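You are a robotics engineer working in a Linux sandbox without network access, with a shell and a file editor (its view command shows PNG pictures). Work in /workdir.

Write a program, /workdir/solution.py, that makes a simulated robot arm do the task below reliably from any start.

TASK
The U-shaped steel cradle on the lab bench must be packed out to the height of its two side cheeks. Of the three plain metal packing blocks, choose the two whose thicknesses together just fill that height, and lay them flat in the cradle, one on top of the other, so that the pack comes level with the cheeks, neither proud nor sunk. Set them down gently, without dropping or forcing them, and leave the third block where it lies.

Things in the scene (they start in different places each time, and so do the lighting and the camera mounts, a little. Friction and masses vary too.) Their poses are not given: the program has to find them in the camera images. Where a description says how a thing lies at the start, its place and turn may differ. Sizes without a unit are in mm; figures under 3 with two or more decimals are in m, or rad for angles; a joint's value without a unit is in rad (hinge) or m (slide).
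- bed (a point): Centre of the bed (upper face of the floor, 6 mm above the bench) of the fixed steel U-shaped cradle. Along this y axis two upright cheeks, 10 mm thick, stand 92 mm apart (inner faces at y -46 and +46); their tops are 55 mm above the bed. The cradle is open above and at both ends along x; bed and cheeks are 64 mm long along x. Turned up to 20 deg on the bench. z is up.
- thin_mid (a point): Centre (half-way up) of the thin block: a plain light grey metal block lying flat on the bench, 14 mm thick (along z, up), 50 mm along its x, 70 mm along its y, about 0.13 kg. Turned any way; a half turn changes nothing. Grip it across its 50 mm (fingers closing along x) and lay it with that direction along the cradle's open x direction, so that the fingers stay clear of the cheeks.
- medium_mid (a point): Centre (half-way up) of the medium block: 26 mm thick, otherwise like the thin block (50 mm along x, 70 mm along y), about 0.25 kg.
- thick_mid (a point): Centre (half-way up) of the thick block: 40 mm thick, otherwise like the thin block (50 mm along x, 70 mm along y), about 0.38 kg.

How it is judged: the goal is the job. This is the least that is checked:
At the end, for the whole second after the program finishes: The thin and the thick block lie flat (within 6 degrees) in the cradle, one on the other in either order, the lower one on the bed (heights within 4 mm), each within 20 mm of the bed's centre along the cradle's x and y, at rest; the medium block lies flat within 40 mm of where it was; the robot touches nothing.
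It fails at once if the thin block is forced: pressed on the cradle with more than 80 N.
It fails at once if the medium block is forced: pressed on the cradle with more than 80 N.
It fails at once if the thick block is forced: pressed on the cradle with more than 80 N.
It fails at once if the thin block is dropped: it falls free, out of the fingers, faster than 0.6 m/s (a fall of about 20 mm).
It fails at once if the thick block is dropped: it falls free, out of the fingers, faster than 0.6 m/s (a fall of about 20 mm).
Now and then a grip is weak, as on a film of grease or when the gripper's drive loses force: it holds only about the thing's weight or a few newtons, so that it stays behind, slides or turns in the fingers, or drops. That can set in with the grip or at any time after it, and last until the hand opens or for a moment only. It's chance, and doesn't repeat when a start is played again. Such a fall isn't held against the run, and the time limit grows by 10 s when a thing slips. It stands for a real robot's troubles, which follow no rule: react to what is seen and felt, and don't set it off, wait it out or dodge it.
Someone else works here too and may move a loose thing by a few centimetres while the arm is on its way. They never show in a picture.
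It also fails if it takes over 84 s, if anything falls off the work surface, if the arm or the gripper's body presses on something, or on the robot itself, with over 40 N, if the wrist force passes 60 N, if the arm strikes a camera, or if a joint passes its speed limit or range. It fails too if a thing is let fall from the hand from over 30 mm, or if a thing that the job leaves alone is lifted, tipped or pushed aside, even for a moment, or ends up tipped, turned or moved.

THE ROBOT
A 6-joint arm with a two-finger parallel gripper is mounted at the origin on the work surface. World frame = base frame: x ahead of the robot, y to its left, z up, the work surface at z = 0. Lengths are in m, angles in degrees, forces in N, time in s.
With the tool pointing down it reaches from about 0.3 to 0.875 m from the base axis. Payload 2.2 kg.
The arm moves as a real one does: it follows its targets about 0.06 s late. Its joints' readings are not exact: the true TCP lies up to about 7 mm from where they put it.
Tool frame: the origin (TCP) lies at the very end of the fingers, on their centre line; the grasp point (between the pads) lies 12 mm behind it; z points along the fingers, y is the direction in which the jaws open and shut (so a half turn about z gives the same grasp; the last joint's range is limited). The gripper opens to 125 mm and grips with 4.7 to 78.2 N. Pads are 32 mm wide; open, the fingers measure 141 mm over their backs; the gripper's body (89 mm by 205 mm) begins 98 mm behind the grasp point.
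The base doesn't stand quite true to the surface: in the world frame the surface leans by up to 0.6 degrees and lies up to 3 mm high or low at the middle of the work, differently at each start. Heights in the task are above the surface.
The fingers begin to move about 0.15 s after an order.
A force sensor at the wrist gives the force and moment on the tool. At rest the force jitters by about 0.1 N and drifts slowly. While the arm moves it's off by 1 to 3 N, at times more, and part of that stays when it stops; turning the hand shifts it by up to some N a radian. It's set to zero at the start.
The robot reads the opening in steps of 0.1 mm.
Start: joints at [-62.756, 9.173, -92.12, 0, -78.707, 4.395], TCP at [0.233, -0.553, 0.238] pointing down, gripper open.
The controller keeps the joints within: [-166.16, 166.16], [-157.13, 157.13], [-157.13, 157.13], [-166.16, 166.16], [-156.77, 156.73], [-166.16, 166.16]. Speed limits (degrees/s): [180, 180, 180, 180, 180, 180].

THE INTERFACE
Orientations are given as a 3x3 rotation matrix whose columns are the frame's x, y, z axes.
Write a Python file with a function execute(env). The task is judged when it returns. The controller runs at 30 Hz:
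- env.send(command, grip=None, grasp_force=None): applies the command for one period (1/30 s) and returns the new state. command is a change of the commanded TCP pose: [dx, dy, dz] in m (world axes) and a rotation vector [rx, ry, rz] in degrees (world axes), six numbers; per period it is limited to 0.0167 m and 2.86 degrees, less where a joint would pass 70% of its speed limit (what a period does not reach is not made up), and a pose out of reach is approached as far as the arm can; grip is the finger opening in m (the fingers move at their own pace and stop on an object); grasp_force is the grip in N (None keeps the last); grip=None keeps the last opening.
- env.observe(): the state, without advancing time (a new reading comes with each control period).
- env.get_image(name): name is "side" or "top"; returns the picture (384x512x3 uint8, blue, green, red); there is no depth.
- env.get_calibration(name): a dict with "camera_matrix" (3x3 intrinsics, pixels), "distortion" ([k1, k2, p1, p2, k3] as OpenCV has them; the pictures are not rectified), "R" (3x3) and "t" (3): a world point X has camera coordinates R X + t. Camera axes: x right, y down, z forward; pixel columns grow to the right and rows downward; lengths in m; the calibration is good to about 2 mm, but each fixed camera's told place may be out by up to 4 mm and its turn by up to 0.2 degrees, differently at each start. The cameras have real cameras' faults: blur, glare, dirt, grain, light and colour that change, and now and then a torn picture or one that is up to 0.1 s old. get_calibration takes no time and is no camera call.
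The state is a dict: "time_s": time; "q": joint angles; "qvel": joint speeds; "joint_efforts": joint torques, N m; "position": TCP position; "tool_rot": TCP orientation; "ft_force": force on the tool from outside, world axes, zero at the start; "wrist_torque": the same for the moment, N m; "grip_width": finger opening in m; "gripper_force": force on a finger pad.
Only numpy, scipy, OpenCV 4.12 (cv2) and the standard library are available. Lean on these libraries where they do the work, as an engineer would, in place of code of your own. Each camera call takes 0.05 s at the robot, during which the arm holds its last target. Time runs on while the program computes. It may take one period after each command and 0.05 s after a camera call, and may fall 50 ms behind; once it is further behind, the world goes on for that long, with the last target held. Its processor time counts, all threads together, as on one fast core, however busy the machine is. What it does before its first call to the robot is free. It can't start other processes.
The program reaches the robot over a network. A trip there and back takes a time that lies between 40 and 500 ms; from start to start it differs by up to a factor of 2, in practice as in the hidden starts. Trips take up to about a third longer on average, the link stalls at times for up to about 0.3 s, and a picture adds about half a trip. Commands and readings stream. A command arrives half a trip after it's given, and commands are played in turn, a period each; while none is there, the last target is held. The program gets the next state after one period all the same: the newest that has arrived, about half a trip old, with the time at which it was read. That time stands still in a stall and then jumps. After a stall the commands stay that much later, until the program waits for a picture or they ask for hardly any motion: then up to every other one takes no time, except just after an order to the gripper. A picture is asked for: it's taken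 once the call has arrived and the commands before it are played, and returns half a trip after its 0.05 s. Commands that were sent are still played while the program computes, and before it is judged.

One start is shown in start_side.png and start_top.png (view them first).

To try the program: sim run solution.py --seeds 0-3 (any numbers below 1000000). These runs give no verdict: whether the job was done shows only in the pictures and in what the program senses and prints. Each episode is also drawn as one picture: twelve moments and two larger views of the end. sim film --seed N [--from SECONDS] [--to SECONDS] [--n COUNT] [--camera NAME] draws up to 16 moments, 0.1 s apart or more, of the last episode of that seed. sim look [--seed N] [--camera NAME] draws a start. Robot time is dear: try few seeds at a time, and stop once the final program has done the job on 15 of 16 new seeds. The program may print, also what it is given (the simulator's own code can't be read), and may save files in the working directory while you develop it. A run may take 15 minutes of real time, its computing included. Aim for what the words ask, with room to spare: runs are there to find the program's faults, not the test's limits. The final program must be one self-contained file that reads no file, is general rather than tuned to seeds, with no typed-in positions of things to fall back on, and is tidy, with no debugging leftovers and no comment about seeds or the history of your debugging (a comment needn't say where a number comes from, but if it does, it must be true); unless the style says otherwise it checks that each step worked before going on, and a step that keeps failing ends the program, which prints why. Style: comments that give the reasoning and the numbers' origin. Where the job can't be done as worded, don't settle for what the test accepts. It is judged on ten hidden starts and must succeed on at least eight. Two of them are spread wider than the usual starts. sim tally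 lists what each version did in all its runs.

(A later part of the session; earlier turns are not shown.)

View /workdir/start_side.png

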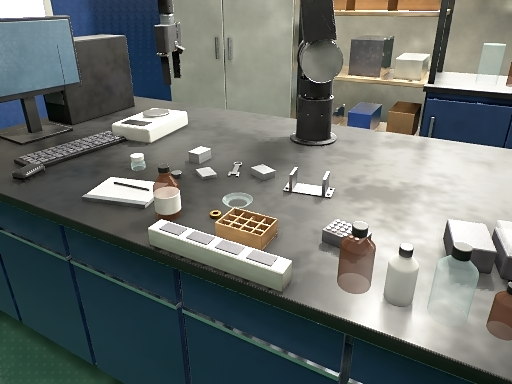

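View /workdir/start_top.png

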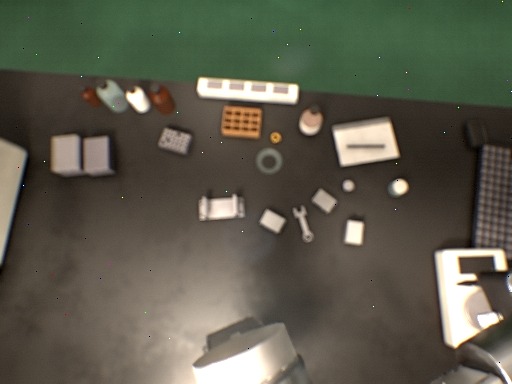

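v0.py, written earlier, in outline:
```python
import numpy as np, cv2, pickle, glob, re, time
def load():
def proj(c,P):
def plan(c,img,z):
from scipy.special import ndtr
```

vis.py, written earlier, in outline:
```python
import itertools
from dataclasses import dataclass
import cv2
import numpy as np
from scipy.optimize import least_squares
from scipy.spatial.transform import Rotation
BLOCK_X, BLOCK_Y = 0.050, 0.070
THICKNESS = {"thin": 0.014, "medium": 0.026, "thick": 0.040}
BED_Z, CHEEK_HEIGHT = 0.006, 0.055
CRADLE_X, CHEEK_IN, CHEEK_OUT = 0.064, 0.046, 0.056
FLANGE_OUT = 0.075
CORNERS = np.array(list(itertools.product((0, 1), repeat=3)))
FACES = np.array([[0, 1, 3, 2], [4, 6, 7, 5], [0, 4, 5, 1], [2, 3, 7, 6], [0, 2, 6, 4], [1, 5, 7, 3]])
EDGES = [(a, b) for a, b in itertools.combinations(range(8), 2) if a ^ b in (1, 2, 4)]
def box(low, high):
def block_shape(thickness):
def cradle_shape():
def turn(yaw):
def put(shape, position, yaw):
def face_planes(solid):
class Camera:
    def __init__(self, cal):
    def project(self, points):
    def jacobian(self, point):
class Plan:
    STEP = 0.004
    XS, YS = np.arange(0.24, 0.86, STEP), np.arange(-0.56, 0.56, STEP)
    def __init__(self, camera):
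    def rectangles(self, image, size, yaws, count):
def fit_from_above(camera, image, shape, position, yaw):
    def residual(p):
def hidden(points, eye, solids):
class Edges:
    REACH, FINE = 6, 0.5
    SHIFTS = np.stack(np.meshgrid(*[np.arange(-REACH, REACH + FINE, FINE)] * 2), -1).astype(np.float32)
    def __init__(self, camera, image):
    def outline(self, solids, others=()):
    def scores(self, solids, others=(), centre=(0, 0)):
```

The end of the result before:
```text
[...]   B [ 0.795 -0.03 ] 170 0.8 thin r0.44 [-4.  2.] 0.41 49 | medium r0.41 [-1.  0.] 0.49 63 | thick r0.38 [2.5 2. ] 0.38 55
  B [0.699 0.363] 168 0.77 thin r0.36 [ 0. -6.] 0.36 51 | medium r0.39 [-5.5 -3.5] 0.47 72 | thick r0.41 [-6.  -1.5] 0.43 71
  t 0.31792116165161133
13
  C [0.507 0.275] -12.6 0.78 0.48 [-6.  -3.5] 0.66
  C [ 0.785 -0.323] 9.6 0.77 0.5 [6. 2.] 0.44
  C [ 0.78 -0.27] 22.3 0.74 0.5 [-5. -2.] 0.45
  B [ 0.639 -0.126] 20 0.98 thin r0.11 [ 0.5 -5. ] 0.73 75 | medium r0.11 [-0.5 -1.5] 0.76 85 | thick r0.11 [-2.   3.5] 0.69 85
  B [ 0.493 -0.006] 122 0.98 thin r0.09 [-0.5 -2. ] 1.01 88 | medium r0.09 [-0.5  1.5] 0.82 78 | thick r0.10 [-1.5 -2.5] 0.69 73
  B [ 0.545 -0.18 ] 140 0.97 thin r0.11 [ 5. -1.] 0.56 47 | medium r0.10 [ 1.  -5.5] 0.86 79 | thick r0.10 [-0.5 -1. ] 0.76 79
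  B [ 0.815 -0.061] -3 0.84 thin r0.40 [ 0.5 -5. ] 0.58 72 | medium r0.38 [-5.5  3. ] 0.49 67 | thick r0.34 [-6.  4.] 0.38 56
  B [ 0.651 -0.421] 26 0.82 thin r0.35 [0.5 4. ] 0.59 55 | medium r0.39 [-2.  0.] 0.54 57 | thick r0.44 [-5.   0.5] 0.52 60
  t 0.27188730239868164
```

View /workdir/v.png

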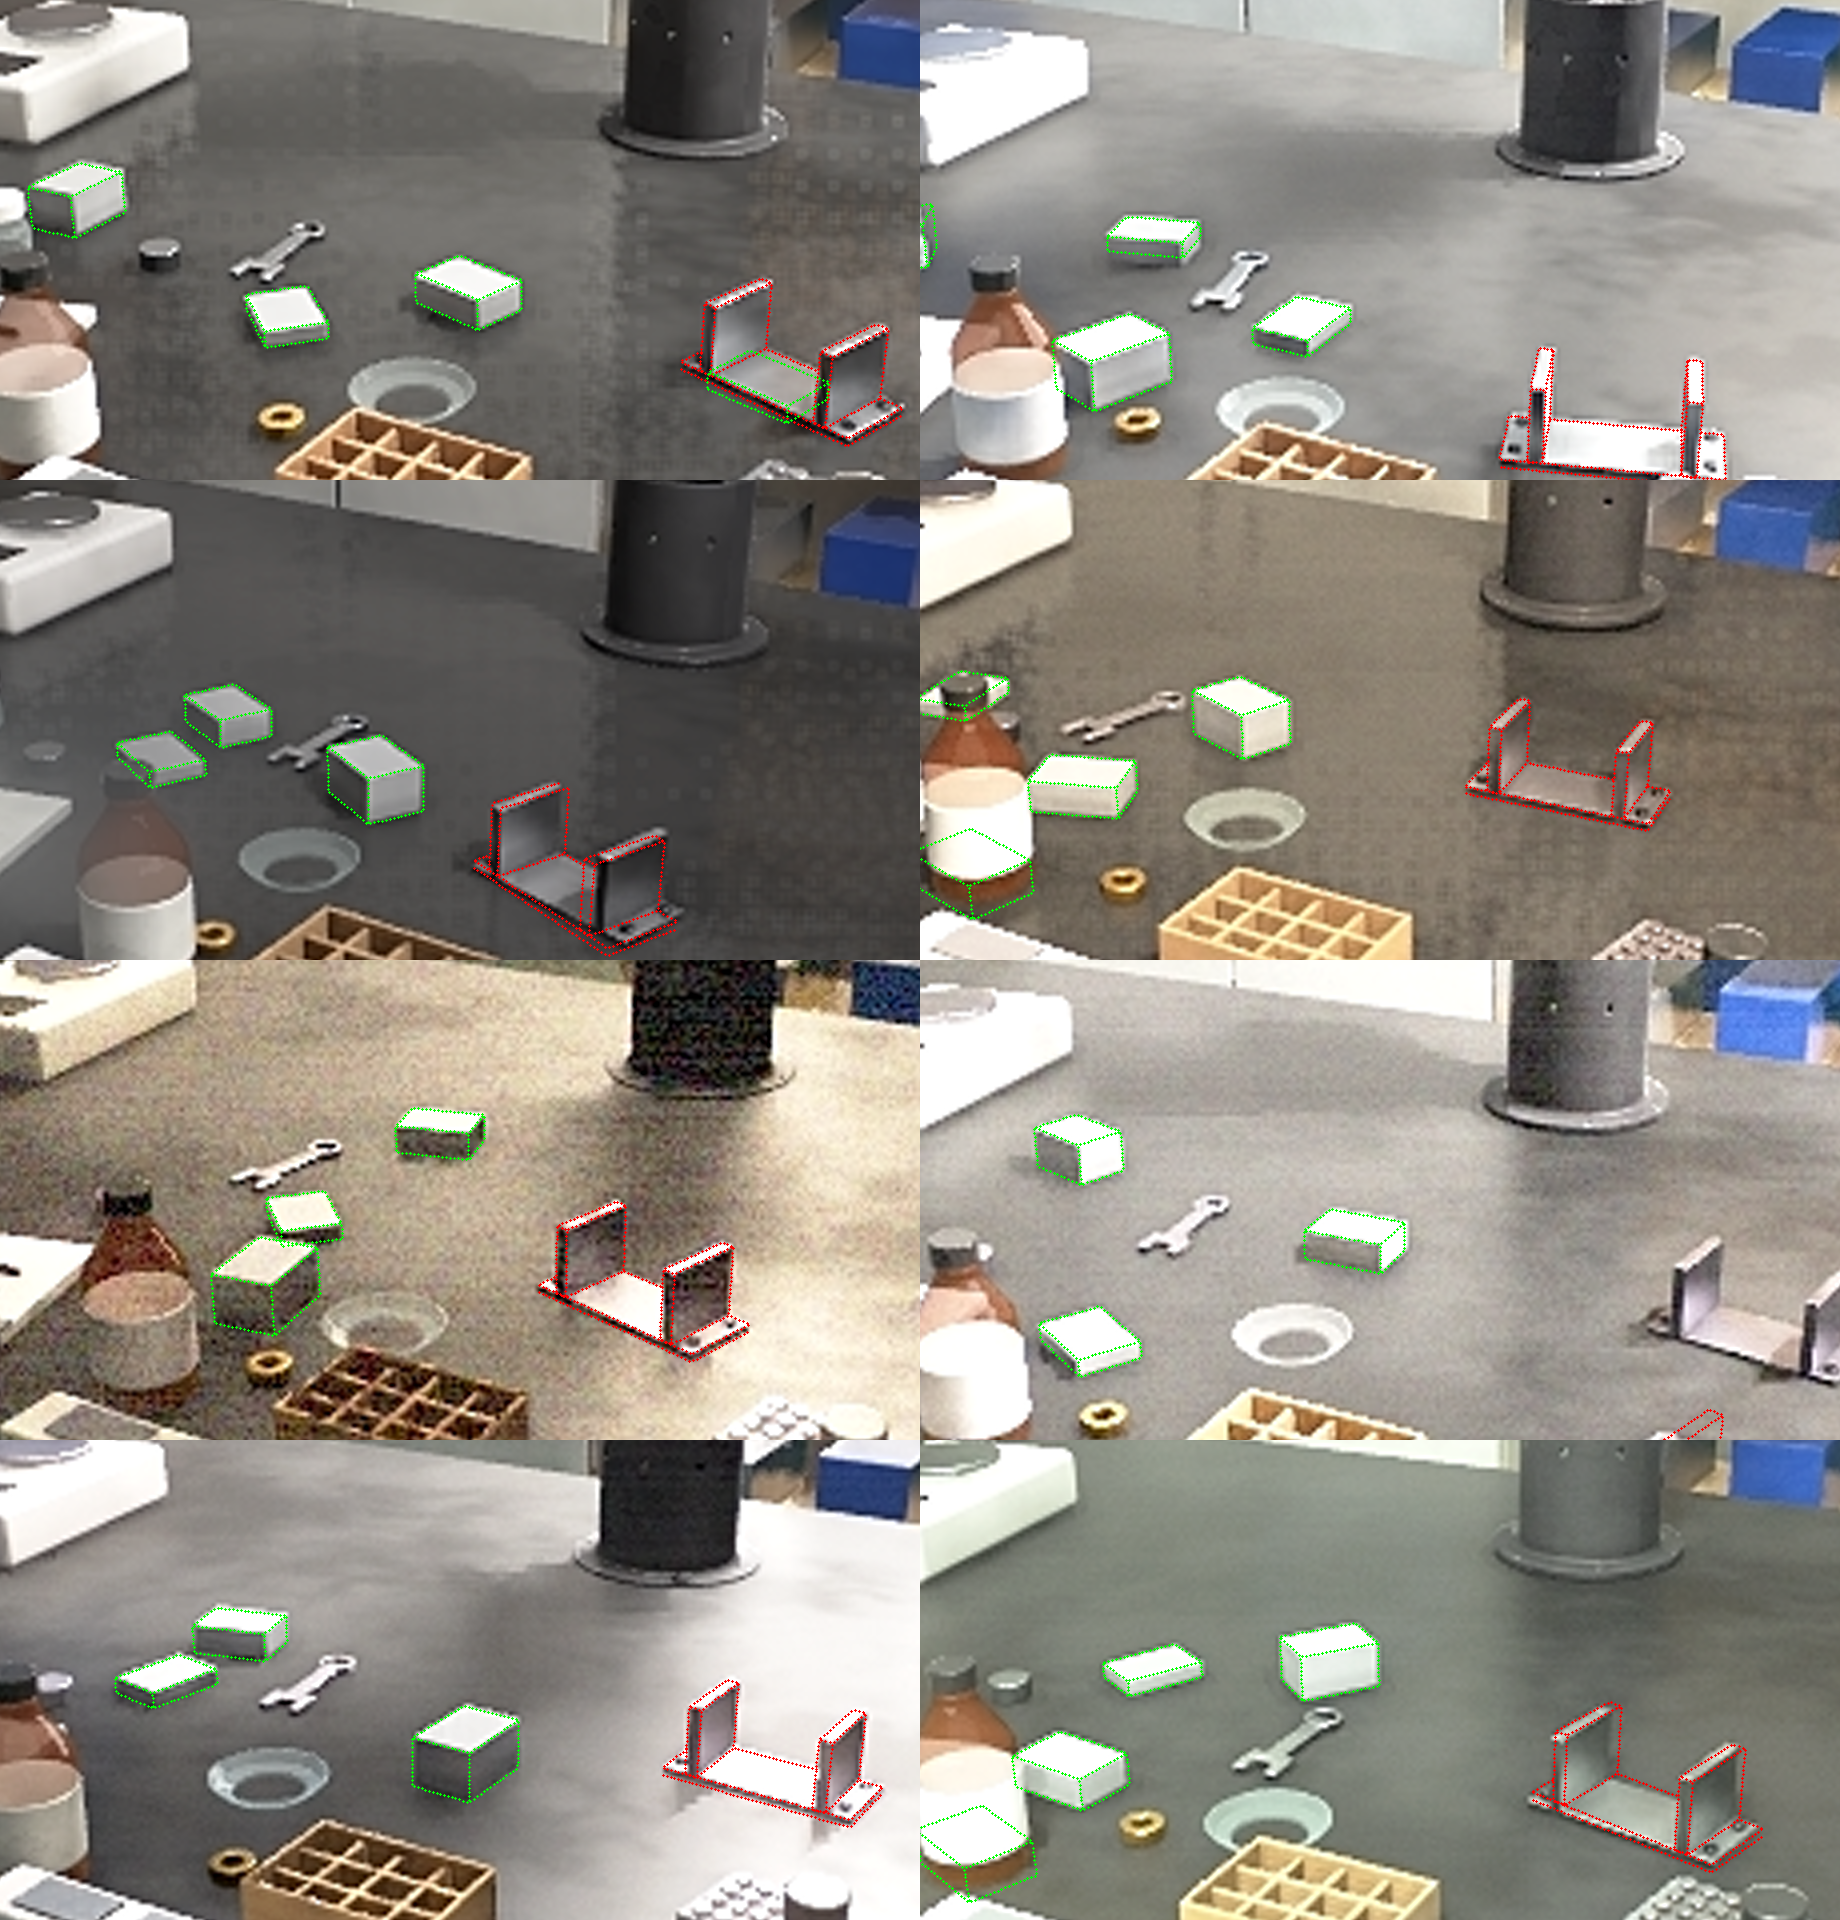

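```bash
cd /workdir; cat > t2.py <<'E'
from v0 import load
import vis
from vis import *
import pickle
from scipy.optimize import minimize
np.set_printoptions(precision=2,suppress=True,linewidth=200)
log,pics,cal=pickle.load(open('ex1.pkl','rb')); side=Camera(cal['side'])
def fingers(s,w0,w1,t0,t1,L=.085):
    out=[]
    for sg in(-1,1):
        b=np.zeros((8,3))
        for k,(i,j,l) in enumerate(CORNERS):
            w,t=(w0,t0) if l else (w1,t1)
            b[k]=[(i-.5)*w, sg*s['grip_width']/2+(j*t if sg>0 else (j-1)*t), 0 if l else -L]
        out.append(b@s['tool_rot'].T+s['position'])
    return np.array(out)
Es=[(Edges(side,cv2.cvtColor(a,cv2.COLOR_BGR2GRAY).astype('f4')),s,a) for a,b,s in pics]
res=[]
for w0 in(.026,.029,.032,.035):
  for w1 in (.029,.032,.035):
    for t0 in(.002,.004,.008):
      for t1 in(.008,.012,.016,.02):
        v=0
        for E,s,_ in Es:
            sc,n=E.scores(fingers(s,w0,w1,t0,t1)); v+=sc.max()
        res.append((round(float(v)),w0,w1,t0,t1))
res.sort(reverse=True); print(*res[:10],sep='\n')
ims=[]
for E,s,a in Es[1:]:
    sol=fingers(s,*res[0][1:]); sc,n=E.scores(sol); sh,v=E.peak(sc); print(sh,v/n)
    u,v=side.project(s['position']); x,y=int(u)-30,int(v)-45
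    c=cv2.resize(a[y:y+60,x:x+60],None,fx=10,fy=10,interpolation=cv2.INTER_CUBIC); c=(255*(c/255.)**.6).astype('u1')
    for p in E.outline(sol)[0]+sh-[x,y]: cv2.circle(c,tuple(int(x) for x in (p+.5)*10),1,(0,0,255),-1)
    ims.append(c)
cv2.imwrite('v.png',np.vstack([np.hstack(ims[:3]),np.hstack(ims[3:6])]))
D=load()
for fl in(.07,.072,.074,.076,.078,.08):
    vis.FLANGE_OUT=fl; t=0
    for k,p,y in((0,(.504,.277),-18.6),(1,(.597,.261),18.2),(3,(.447,.174),3.8),(6,(.459,.276),-4.6),(8,(.466,.255),10.9),(9,(.622,.15),11.9),(10,(.582,.149),-14.5)):
        E=Edges(Camera(D[k]['cal']['side']),cv2.cvtColor(D[k]['img']['side'][0],cv2.COLOR_BGR2GRAY).astype('f4'))
        t+=max((lambda r:r[0].max()/r[1])(E.scores(put(cradle_shape(),[*p,0],np.radians(y+d)))) for d in range(-4,5))
    print(fl,t)
E
python3 t2.py
```

View /workdir/v.png

```text
(1036, 0.029, 0.029, 0.004, 0.012)
(1031, 0.029, 0.029, 0.008, 0.008)
(1031, 0.029, 0.029, 0.002, 0.008)
(1030, 0.029, 0.029, 0.008, 0.012)
(1027, 0.032, 0.029, 0.004, 0.012)
(1027, 0.029, 0.029, 0.004, 0.008)
(1026, 0.032, 0.029, 0.002, 0.008)
(1026, 0.029, 0.032, 0.002, 0.008)
(1025, 0.032, 0.029, 0.004, 0.008)
(1025, 0.026, 0.029, 0.008, 0.012)
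[-2. -1.] 0.8417536797215096
[-2.  0.] 0.8140221228966347
[-1.5 -1. ] 0.6535165960138495
[-3. -6.] 0.5838514963785807
[-2. -1.] 0.7519998510843491
[-2. -6.] 0.820329901877414
0.07 5.0731444
0.072 5.055596
0.074 5.143337
0.076 5.1904025
0.078 5.061019
0.08 4.9233856
```

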